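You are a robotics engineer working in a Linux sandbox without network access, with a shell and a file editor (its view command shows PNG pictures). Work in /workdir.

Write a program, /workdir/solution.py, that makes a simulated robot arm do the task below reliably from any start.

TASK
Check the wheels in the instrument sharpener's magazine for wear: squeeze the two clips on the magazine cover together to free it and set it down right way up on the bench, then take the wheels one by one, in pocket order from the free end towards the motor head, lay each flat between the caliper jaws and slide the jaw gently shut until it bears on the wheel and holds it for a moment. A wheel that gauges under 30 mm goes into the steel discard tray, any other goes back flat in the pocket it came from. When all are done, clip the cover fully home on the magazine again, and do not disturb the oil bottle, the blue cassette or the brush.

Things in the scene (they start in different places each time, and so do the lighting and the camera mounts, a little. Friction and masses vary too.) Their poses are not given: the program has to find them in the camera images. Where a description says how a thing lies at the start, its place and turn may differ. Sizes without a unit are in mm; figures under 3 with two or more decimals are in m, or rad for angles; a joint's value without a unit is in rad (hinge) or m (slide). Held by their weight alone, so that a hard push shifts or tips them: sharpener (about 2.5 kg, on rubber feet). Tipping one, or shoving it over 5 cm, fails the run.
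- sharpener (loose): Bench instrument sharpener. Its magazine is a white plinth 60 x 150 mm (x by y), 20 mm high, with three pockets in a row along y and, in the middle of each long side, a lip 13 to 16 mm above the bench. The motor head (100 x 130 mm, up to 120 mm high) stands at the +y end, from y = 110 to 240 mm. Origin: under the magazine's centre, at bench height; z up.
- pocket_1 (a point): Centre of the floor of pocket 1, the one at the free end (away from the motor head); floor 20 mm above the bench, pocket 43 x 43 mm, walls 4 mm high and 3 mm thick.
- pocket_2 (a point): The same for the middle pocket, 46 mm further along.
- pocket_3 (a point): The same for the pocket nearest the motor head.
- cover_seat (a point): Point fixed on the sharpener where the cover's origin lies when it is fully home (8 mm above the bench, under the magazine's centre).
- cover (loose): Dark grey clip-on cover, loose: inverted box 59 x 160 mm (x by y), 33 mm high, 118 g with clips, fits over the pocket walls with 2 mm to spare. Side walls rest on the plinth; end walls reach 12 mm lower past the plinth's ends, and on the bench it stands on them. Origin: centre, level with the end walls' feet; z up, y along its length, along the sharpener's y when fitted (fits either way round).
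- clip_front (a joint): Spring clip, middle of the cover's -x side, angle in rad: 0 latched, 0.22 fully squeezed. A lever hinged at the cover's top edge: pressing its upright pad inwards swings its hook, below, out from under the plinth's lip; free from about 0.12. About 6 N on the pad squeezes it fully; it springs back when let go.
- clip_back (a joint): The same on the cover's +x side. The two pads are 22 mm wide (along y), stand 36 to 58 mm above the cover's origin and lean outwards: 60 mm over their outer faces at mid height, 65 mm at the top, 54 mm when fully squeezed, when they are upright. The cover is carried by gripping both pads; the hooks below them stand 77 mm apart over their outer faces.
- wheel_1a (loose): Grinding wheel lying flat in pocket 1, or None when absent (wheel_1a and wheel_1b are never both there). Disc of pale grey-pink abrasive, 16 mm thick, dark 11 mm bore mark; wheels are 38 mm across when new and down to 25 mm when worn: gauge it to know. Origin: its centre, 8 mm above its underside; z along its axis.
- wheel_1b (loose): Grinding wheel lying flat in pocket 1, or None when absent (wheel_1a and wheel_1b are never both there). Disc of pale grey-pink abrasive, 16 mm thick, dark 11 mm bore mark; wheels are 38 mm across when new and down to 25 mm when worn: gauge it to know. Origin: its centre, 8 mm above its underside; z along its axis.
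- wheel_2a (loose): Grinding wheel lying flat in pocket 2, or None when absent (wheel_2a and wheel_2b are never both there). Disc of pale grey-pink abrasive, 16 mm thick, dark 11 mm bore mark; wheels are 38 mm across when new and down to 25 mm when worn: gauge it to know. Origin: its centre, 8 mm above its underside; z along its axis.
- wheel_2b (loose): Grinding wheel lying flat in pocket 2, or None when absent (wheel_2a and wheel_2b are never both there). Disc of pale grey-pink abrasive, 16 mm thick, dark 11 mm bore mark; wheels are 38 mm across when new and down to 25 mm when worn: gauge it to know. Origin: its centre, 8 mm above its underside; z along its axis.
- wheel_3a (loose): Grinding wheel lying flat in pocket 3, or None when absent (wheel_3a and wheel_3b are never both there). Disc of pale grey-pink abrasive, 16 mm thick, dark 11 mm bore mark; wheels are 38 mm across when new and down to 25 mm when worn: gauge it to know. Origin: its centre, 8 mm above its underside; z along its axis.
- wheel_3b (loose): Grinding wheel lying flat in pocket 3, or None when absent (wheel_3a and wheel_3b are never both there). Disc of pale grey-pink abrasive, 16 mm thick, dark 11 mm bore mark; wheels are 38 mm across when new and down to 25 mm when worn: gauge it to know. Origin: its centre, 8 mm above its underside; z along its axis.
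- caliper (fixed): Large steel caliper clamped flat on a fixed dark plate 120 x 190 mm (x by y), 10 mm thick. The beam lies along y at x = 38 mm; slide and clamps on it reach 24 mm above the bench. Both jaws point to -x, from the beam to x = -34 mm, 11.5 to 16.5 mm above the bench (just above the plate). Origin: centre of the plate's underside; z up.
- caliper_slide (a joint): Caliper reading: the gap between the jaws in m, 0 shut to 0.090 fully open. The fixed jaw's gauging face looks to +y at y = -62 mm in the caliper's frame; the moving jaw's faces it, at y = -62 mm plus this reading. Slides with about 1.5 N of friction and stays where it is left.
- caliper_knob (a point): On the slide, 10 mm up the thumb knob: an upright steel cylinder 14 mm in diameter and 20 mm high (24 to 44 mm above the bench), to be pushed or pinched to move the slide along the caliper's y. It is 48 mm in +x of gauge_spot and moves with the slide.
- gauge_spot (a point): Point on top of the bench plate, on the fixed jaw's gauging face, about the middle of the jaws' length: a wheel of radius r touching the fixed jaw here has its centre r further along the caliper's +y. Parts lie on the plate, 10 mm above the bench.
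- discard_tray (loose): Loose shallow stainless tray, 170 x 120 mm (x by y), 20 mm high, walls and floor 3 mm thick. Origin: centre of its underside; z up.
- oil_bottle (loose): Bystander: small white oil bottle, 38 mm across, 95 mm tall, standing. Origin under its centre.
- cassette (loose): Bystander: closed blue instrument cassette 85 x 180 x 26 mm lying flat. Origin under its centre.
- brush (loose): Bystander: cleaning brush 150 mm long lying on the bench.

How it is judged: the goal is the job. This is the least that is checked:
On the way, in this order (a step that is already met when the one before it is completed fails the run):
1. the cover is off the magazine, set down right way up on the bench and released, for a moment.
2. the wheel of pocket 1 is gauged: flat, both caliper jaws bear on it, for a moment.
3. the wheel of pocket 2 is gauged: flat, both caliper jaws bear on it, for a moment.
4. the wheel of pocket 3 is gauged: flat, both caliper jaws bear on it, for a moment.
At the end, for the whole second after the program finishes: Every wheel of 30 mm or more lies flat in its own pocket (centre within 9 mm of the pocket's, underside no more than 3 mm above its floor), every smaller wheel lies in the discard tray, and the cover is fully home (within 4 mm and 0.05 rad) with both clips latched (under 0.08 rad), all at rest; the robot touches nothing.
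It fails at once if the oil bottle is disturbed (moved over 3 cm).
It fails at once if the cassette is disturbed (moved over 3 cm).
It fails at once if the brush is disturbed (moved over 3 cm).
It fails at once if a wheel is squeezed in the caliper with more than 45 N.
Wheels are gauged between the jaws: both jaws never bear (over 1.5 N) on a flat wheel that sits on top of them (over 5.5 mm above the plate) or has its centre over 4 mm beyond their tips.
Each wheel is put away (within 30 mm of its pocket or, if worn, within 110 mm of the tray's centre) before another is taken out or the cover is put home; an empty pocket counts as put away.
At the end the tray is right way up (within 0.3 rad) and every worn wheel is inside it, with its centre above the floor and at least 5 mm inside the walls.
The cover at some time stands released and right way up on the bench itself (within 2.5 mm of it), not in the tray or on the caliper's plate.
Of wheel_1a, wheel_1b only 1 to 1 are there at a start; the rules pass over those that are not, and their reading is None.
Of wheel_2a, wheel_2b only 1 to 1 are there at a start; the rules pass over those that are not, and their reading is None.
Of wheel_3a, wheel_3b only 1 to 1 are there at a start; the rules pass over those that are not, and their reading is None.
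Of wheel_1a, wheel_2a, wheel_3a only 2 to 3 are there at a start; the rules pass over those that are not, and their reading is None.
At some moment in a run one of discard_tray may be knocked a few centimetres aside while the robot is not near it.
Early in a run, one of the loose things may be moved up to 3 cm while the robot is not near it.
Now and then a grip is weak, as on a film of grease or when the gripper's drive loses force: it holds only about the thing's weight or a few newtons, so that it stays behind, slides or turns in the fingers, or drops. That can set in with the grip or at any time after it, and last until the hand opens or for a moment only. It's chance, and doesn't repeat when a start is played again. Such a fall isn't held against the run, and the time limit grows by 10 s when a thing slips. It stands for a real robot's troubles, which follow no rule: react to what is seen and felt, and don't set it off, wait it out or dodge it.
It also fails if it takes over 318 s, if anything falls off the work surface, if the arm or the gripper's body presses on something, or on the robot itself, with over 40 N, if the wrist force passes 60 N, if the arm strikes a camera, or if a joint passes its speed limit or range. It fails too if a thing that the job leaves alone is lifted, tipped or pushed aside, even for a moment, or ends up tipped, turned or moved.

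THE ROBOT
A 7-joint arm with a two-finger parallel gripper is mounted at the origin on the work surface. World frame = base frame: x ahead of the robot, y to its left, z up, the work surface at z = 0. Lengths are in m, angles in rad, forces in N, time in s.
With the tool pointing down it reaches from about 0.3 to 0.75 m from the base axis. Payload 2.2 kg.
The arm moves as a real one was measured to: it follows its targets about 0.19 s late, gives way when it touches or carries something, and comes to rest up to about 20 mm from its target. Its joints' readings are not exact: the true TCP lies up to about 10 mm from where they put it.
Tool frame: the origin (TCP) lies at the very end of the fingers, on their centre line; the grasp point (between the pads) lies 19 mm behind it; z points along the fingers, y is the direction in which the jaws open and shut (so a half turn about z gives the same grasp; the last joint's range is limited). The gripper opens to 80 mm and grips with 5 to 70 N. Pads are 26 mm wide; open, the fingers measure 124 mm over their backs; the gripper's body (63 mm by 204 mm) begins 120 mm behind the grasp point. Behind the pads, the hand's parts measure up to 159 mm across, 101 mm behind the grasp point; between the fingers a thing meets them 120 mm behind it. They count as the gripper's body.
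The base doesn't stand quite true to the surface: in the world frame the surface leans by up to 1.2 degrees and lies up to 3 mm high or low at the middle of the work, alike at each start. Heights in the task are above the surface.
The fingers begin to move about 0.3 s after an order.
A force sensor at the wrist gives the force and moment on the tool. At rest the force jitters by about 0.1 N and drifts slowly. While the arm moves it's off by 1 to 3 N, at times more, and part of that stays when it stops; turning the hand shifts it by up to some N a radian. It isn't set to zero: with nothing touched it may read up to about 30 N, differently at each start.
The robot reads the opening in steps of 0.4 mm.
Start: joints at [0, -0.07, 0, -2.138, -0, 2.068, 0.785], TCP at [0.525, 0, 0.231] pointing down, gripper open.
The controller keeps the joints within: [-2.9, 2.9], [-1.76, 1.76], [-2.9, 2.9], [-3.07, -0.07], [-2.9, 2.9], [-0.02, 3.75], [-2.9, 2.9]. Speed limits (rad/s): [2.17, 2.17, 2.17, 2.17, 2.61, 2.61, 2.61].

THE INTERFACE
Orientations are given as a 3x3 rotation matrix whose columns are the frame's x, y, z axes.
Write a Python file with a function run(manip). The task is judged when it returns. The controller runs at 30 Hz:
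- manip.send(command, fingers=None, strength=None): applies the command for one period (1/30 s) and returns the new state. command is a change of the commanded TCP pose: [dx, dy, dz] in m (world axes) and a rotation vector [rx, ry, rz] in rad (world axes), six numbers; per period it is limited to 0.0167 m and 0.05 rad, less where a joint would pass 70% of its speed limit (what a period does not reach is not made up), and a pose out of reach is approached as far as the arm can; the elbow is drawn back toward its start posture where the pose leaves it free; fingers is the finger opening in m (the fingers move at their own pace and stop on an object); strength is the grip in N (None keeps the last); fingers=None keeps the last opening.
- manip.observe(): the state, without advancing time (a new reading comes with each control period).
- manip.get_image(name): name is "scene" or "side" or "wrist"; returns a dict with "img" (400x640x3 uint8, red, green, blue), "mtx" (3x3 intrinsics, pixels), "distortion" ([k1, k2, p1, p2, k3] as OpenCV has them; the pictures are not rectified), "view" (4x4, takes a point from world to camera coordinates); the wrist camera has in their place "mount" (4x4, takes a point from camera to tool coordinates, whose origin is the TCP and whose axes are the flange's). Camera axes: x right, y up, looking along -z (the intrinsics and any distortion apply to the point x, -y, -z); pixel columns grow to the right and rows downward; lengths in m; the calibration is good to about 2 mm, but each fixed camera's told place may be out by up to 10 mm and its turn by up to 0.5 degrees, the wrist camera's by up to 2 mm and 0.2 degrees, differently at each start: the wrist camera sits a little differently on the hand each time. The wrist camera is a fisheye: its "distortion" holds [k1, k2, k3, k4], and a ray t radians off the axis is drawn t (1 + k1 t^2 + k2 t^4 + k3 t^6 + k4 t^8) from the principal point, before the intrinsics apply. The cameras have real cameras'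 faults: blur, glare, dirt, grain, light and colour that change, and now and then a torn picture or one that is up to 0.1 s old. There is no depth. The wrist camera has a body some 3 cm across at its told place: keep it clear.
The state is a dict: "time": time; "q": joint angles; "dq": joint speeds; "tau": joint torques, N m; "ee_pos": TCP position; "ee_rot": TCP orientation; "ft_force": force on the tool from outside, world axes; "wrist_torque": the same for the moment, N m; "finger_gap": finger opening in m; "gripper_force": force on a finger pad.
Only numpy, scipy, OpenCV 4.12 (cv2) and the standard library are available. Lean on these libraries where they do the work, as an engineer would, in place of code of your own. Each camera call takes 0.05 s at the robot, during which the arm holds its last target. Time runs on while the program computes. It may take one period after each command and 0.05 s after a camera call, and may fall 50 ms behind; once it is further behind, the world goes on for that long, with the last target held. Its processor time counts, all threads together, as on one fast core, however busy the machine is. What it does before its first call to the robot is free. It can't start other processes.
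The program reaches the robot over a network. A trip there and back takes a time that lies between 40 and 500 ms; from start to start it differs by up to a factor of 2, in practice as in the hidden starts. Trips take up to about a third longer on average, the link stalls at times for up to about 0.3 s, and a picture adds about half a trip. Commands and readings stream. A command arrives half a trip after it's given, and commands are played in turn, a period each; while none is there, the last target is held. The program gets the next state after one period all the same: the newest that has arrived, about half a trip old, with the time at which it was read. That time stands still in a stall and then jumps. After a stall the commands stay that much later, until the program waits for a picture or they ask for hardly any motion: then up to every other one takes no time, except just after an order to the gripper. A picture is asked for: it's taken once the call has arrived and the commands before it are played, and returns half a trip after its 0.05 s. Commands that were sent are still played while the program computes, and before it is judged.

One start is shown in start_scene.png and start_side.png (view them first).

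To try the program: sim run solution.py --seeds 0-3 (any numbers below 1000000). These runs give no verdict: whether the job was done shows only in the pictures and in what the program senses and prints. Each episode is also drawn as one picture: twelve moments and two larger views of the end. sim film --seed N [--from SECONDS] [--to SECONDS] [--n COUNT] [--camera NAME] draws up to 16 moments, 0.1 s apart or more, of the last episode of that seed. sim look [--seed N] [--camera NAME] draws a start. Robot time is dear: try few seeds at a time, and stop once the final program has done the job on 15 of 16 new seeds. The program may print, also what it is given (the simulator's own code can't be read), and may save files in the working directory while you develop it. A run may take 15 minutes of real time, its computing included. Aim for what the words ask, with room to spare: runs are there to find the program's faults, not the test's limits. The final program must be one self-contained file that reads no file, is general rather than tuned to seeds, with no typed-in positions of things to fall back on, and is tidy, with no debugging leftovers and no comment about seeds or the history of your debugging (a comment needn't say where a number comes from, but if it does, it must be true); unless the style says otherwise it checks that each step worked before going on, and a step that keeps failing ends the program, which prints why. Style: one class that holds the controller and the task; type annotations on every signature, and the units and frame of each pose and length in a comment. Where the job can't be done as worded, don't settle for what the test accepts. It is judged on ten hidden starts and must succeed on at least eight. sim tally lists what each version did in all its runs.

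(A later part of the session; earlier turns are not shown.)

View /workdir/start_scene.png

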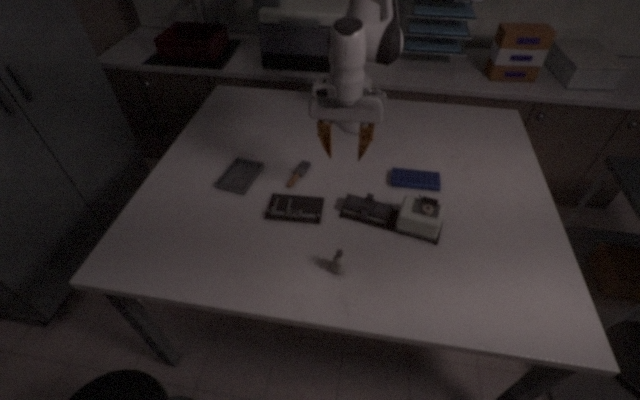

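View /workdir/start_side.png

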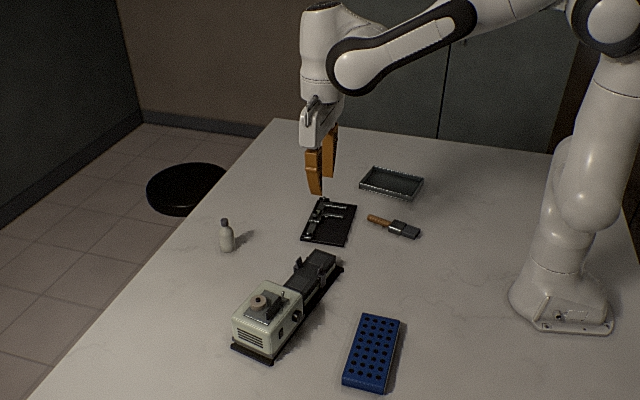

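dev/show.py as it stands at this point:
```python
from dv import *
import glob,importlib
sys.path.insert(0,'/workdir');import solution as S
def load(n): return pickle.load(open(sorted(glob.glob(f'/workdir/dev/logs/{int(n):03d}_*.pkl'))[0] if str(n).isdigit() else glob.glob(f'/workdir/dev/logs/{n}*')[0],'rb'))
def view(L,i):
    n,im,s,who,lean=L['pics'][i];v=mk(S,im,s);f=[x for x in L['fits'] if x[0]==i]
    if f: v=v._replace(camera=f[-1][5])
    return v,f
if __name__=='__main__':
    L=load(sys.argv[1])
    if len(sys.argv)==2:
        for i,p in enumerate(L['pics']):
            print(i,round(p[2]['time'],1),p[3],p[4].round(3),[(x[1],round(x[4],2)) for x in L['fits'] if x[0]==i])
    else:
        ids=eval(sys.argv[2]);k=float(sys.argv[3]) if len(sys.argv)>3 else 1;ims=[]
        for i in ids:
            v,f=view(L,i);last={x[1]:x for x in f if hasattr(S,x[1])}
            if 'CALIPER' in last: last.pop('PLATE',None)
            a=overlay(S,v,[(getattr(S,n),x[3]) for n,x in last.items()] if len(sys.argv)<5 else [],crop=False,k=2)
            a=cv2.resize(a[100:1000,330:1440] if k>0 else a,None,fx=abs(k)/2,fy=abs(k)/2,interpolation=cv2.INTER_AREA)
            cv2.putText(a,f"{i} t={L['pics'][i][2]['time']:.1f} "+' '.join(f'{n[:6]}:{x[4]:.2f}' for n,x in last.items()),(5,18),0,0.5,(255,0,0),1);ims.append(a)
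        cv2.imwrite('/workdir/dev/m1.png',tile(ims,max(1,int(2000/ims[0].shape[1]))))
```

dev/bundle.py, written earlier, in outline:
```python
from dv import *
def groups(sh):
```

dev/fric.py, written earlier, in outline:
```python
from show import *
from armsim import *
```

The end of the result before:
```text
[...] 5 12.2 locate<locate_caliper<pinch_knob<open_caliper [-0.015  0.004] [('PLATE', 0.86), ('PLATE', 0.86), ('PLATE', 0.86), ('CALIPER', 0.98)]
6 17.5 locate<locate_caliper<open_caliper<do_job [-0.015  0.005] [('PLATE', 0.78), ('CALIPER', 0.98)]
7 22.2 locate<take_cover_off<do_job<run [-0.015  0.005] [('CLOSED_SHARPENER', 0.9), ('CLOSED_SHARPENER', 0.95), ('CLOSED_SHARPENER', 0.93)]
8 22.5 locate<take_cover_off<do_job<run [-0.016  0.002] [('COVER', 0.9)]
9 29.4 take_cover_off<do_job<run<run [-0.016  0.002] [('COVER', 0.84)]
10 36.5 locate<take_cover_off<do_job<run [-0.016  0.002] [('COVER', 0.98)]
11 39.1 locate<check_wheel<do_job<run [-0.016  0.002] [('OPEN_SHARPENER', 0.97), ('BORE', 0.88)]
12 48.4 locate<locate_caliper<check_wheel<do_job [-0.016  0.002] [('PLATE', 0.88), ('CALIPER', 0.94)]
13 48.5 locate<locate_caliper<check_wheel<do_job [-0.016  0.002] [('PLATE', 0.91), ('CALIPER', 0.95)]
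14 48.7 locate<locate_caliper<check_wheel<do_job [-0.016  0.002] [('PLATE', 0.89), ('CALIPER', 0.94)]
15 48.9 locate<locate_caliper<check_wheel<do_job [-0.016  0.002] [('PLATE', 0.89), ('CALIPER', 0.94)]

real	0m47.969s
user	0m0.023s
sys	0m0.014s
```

```bash
cd /workdir/dev; python3 show.py 1 "(9,10,11,12)" 1.8;  python3 -c "
from show import *
L=load(1);v,f=view(L,11);a=overlay(S,v,[],crop=False,k=5);cv2.imwrite('m2.png',a[250:1900,1500:2700])"
```

View /workdir/dev/m1.png

View /workdir/dev/m2.png

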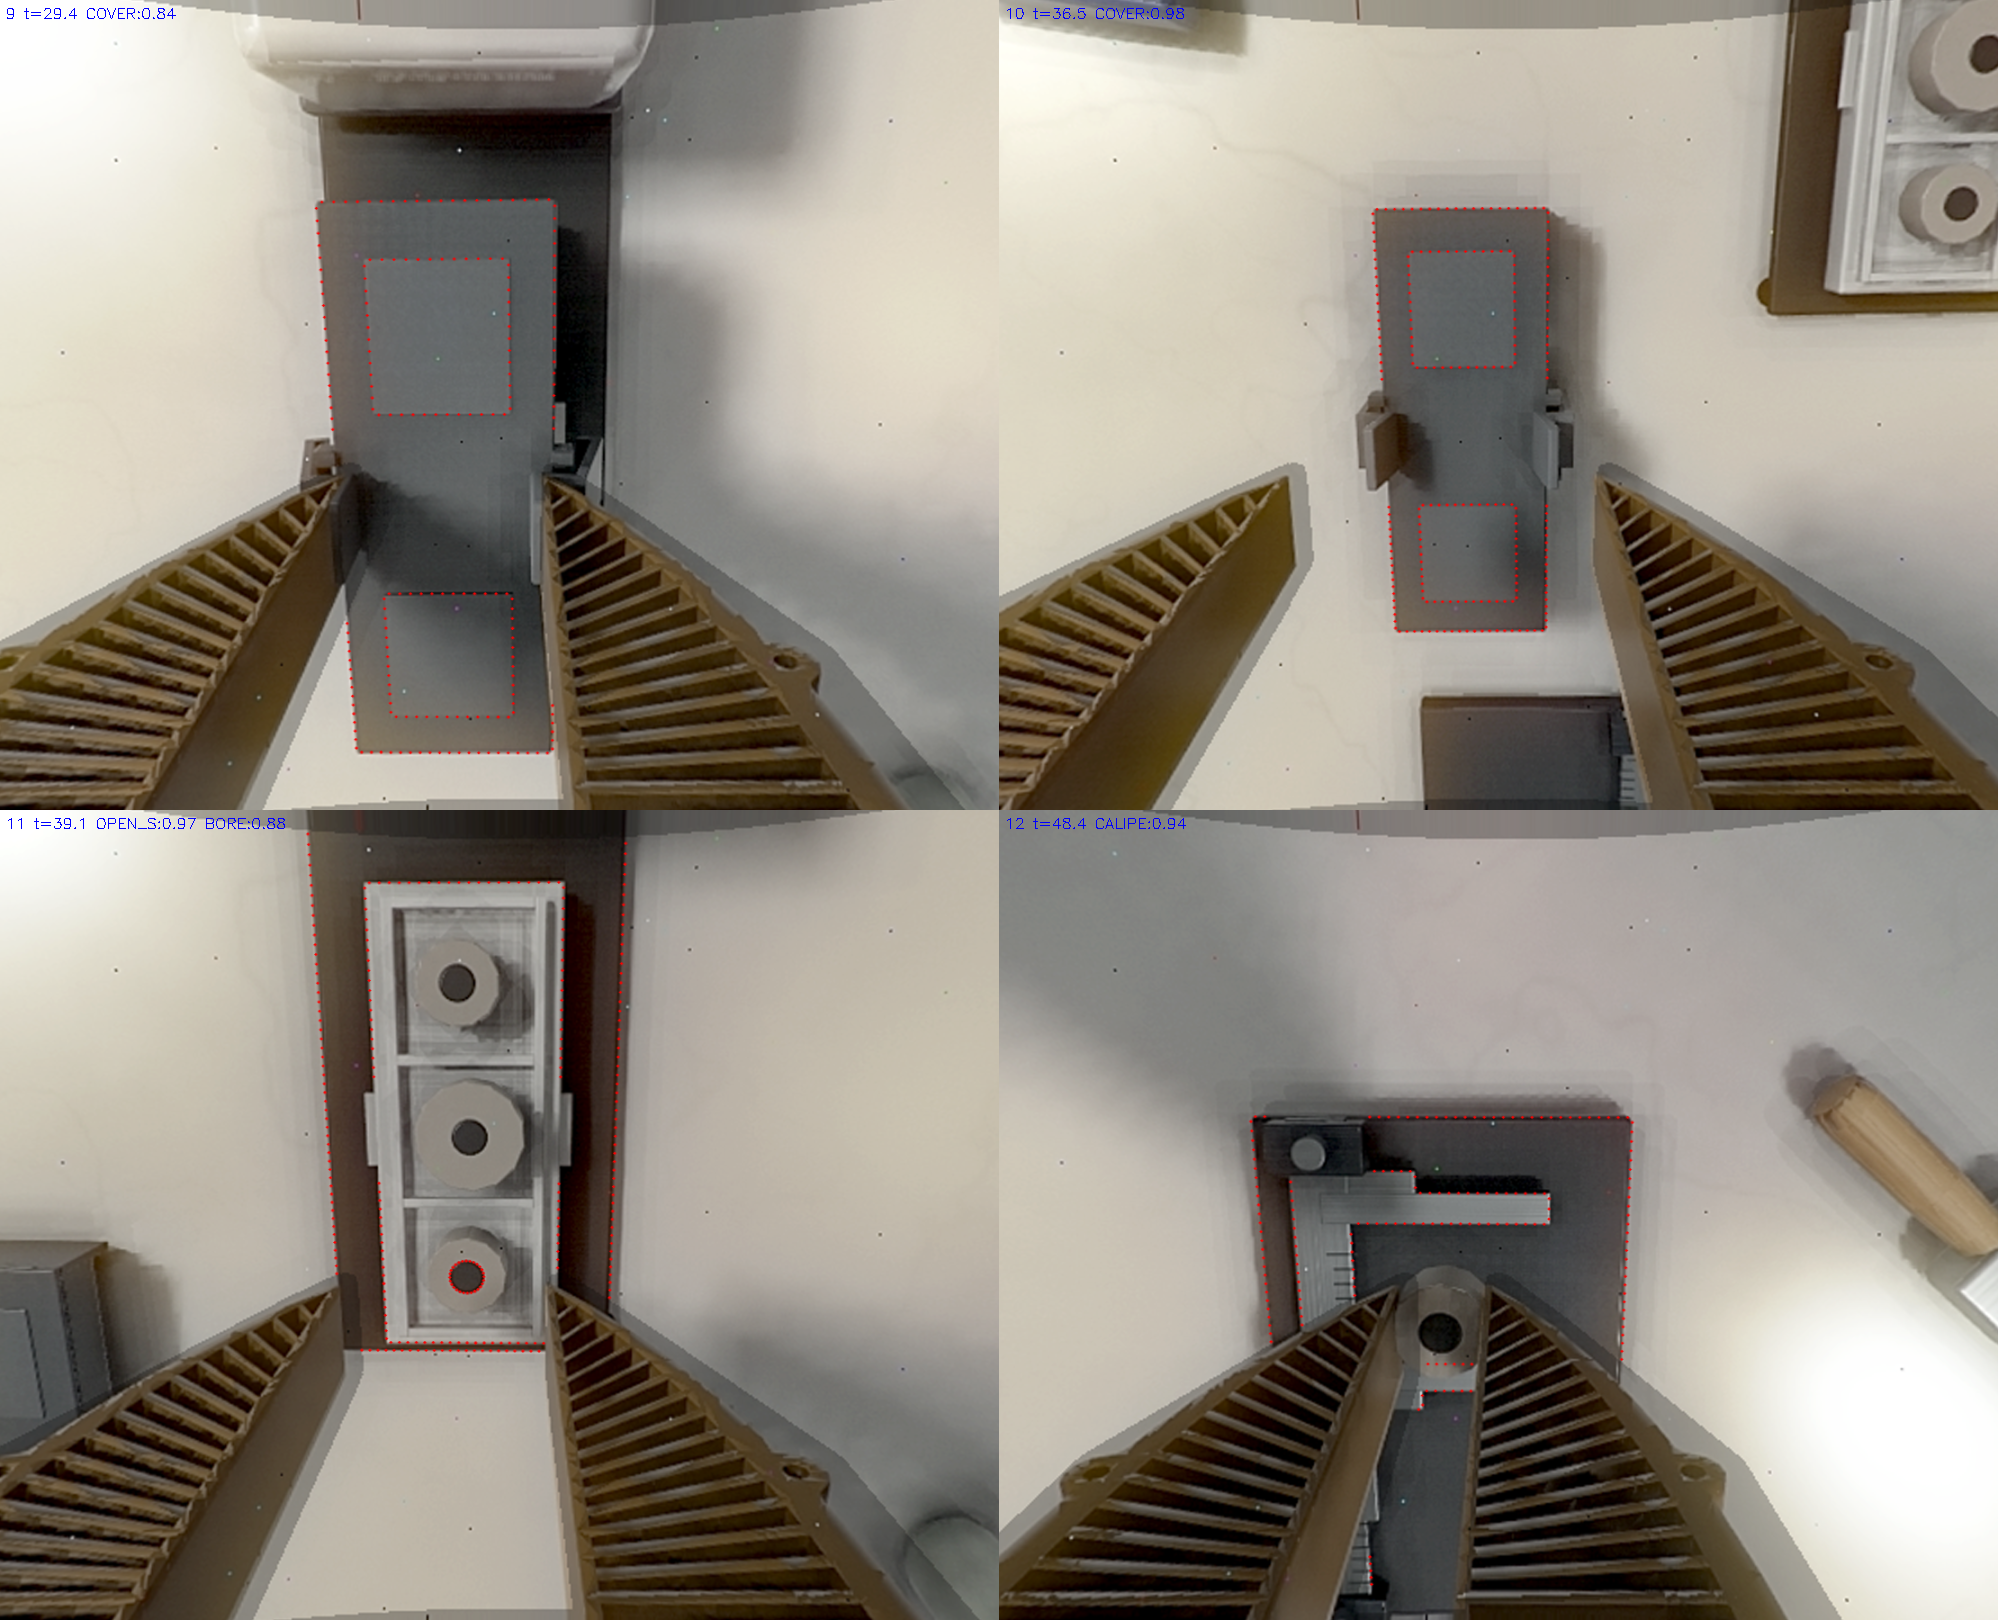

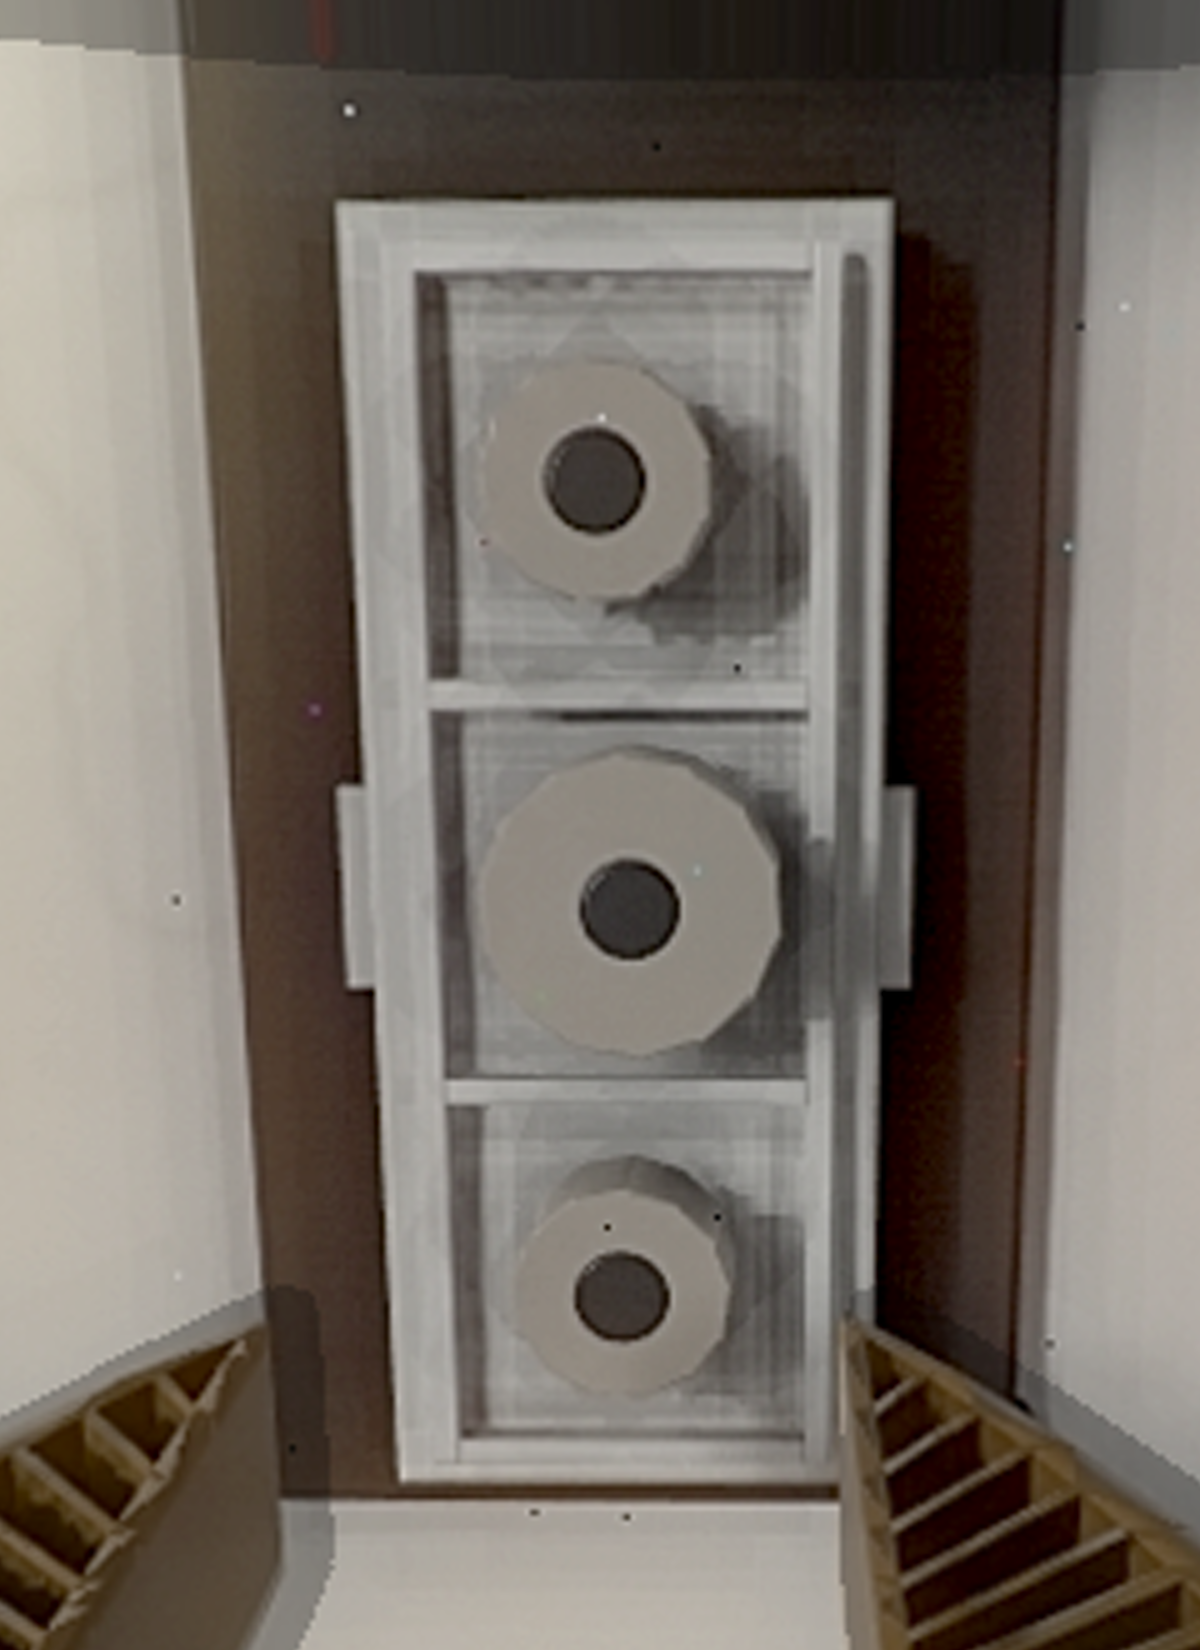

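```bash
cd /workdir/dev; cat > t2.py <<'E'
from show import *
from bundle import bundle
out,log=pickle.load(open('probe2.pkl','rb'))
sh=S.drawing(S.BASE_EDGES+S.cover_edges(8)+[S.line([(-40,109),(40,109)],12,1)],S.cover_solids(8))
sl=[.01,.01,.004,.015,.015,.05,0]
P=np.array([0.549,0.03,0,-0.02,0,-0.195,0])
VP=[]
for i in [0,1,3,4,13,14]:
    v=mk(S,*out[i][1:]);VP.append((v,S.refine(v,S.CLOSED_SHARPENER,S.search(v,S.CLOSED_SHARPENER,P,(0.03,0.03),(-.03,0,.03),0.002).pose,sl).pose))
for n in (0,1):
    L=load(n);v,f=view(L,7);VP.append((v,f[-1][3]));v,_=view(L,2);v=mk(S,*L['pics'][2][1:3]);VP.append((v,S.refine(v,S.CLOSED_SHARPENER,S.search(v,S.CLOSED_SHARPENER,f[-1][3],(0.03,0.03),(-.03,0,.03),0.002).pose,sl).pose))
bundle(S,sh,VP,sxy=2e-3,sz=4e-3,fixz=(41,))
ims=[]
for v,p in VP:
    a=overlay(S,v,[(sh,p)],crop=False,k=5);c=(S.project(v.camera,S.to_world(p,(0,109,12)))*5).astype(int);ims.append(np.pad(a,((300,300),(300,300),(0,0)))[c[1]+100:c[1]+500,c[0]+50:c[0]+550])
cv2.imwrite('m1.png',tile(ims,4))
E
python3 t2.py
cat > pay.py <<'E'
from fric import *
import fric
def data(n):
    L=load(n);st=L['steps'];q=np.array([s[0]['q'] for s in st]);dq=np.array([s[0]['dq'] for s in st]);t=np.array([s[0]['time'] for s in st])
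    q0=np.array([0,-0.07,0,-2.138,0,2.068,0.785]);qt=q[0].copy();Q=[]
    for s,ref,cmd,b,f in st:
        Tc=S.matrix(cmd)@S.FLIP
        for it in range(2):
            T,J=fk(qt);Ji=np.linalg.pinv(J)
            qt=qt+Ji@np.r_[Tc[:3,3]-T[:3,3],Rot.from_matrix(Tc[:3,:3]@T[:3,:3].T).as_rotvec()]+(it==0)*0.02*(np.eye(7)-Ji@J)@(np.array([0,1,1,1,1,1,0])*(q0-qt))
        Q.append(qt.copy())
    Q=np.array(Q);A=[];b=[]
    for i in range(12,len(q)-4):
        if t[i]-t[i-10]>0.4 or st[i][4]==0: continue
        T,J=fk(q[i],0.107);acc=(dq[i+3]-dq[i-3])/0.2
        tq=(Kq+J.T@Kx@J)@(Q[i-5]-q[i])-(Dq+J.T@Dx@J)@dq[i]-mass(q[i])@acc
        for j in range(7):
            if 0.01<abs(dq[i,j])<0.12 and abs(acc).max()<0.6:
                r=np.zeros(17);r[j]=np.sign(dq[i,j]);r[7+j]=1;r[14]=J[2,j];r[15]=J[3:,j]@np.cross(T[:3,0],[0,0,1]);r[16]=J[3:,j]@np.cross(T[:3,1],[0,0,1]);A.append(r);b.append(tq[j])
    return np.array(A),np.array(b)
for n in sys.argv[1:]:
    A,b=data(n);w=np.ones(len(b))
    for it in range(5):
        x=np.linalg.solve(A.T*w@A+0.5*np.eye(17),A.T*w@b);w=1/(1+((A@x-b)/0.15)**2)
    print(n,'f',x[:7].round(2),'c',x[7:14].round(2),'pay',x[14:].round(2),np.median(abs(A@x-b)).round(3))
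E
python3 pay.py 0 1
```

View /workdir/dev/m1.png

```text
('x', np.float64(-50.0), np.float64(5.0), 0, -1) -> -49.94 n 339 hit 1.00 mad 0.10
('x', np.float64(-29.5), np.float64(41.0), 0, -1) -> -29.33 n 293 hit 0.98 mad 0.16
('x', np.float64(-18.0), np.float64(43.0), 0, -1) -> -17.68 n 248 hit 0.98 mad 0.19
('x', np.float64(18.0), np.float64(43.0), 0, 1) -> 17.66 n 260 hit 1.00 mad 0.14
('x', np.float64(29.5), np.float64(41.0), 0, 1) -> 29.46 n 354 hit 0.90 mad 0.24
('x', np.float64(50.0), np.float64(5.0), 0, 1) -> 49.86 n 453 hit 1.00 mad 0.09
('y', np.float64(-85.0), np.float64(5.0), 0, 1) -> -85.24 n 119 hit 1.00 mad 0.09
('y', np.float64(-80.0), np.float64(41.0), 0, 1) -> -80.03 n 137 hit 1.00 mad 0.09
('y', np.float64(-66.0), np.float64(43.0), 0, 1) -> -65.42 n 113 hit 1.00 mad 0.14
('y', np.float64(-26.0), np.float64(43.0), 0, -1) -> -26.30 n 120 hit 1.00 mad 0.15
('y', np.float64(26.0), np.float64(43.0), 0, 1) -> 26.23 n 120 hit 0.99 mad 0.10
('y', np.float64(66.0), np.float64(43.0), 0, -1) -> 65.66 n 112 hit 0.96 mad 0.16
('y', np.float64(80.0), np.float64(41.0), 0, -1) -> 79.66 n 191 hit 0.97 mad 0.14
('y', np.float64(109.0), np.float64(12.0), 0, 1) -> 109.40 n 264 hit 0.39 mad 0.47
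z [(np.float64(5.0), np.float64(4.5)), (np.float64(12.0), np.float64(14.54)), (np.float64(41.0), np.float64(41.0)), (np.float64(43.0), np.float64(43.0))]
0 f [0.65 1.21 0.5  0.92 0.69 0.83 0.41] c [-0.04 -0.75  0.19  0.22  0.04  0.1   0.13] pay [ 1.35 -0.39 -0.11] 0.068
1 f [0.56 1.22 0.51 0.92 0.67 0.84 0.42] c [-0.05 -0.66  0.19  0.12  0.02  0.07  0.13] pay [ 1.51 -0.37 -0.12] 0.077
```

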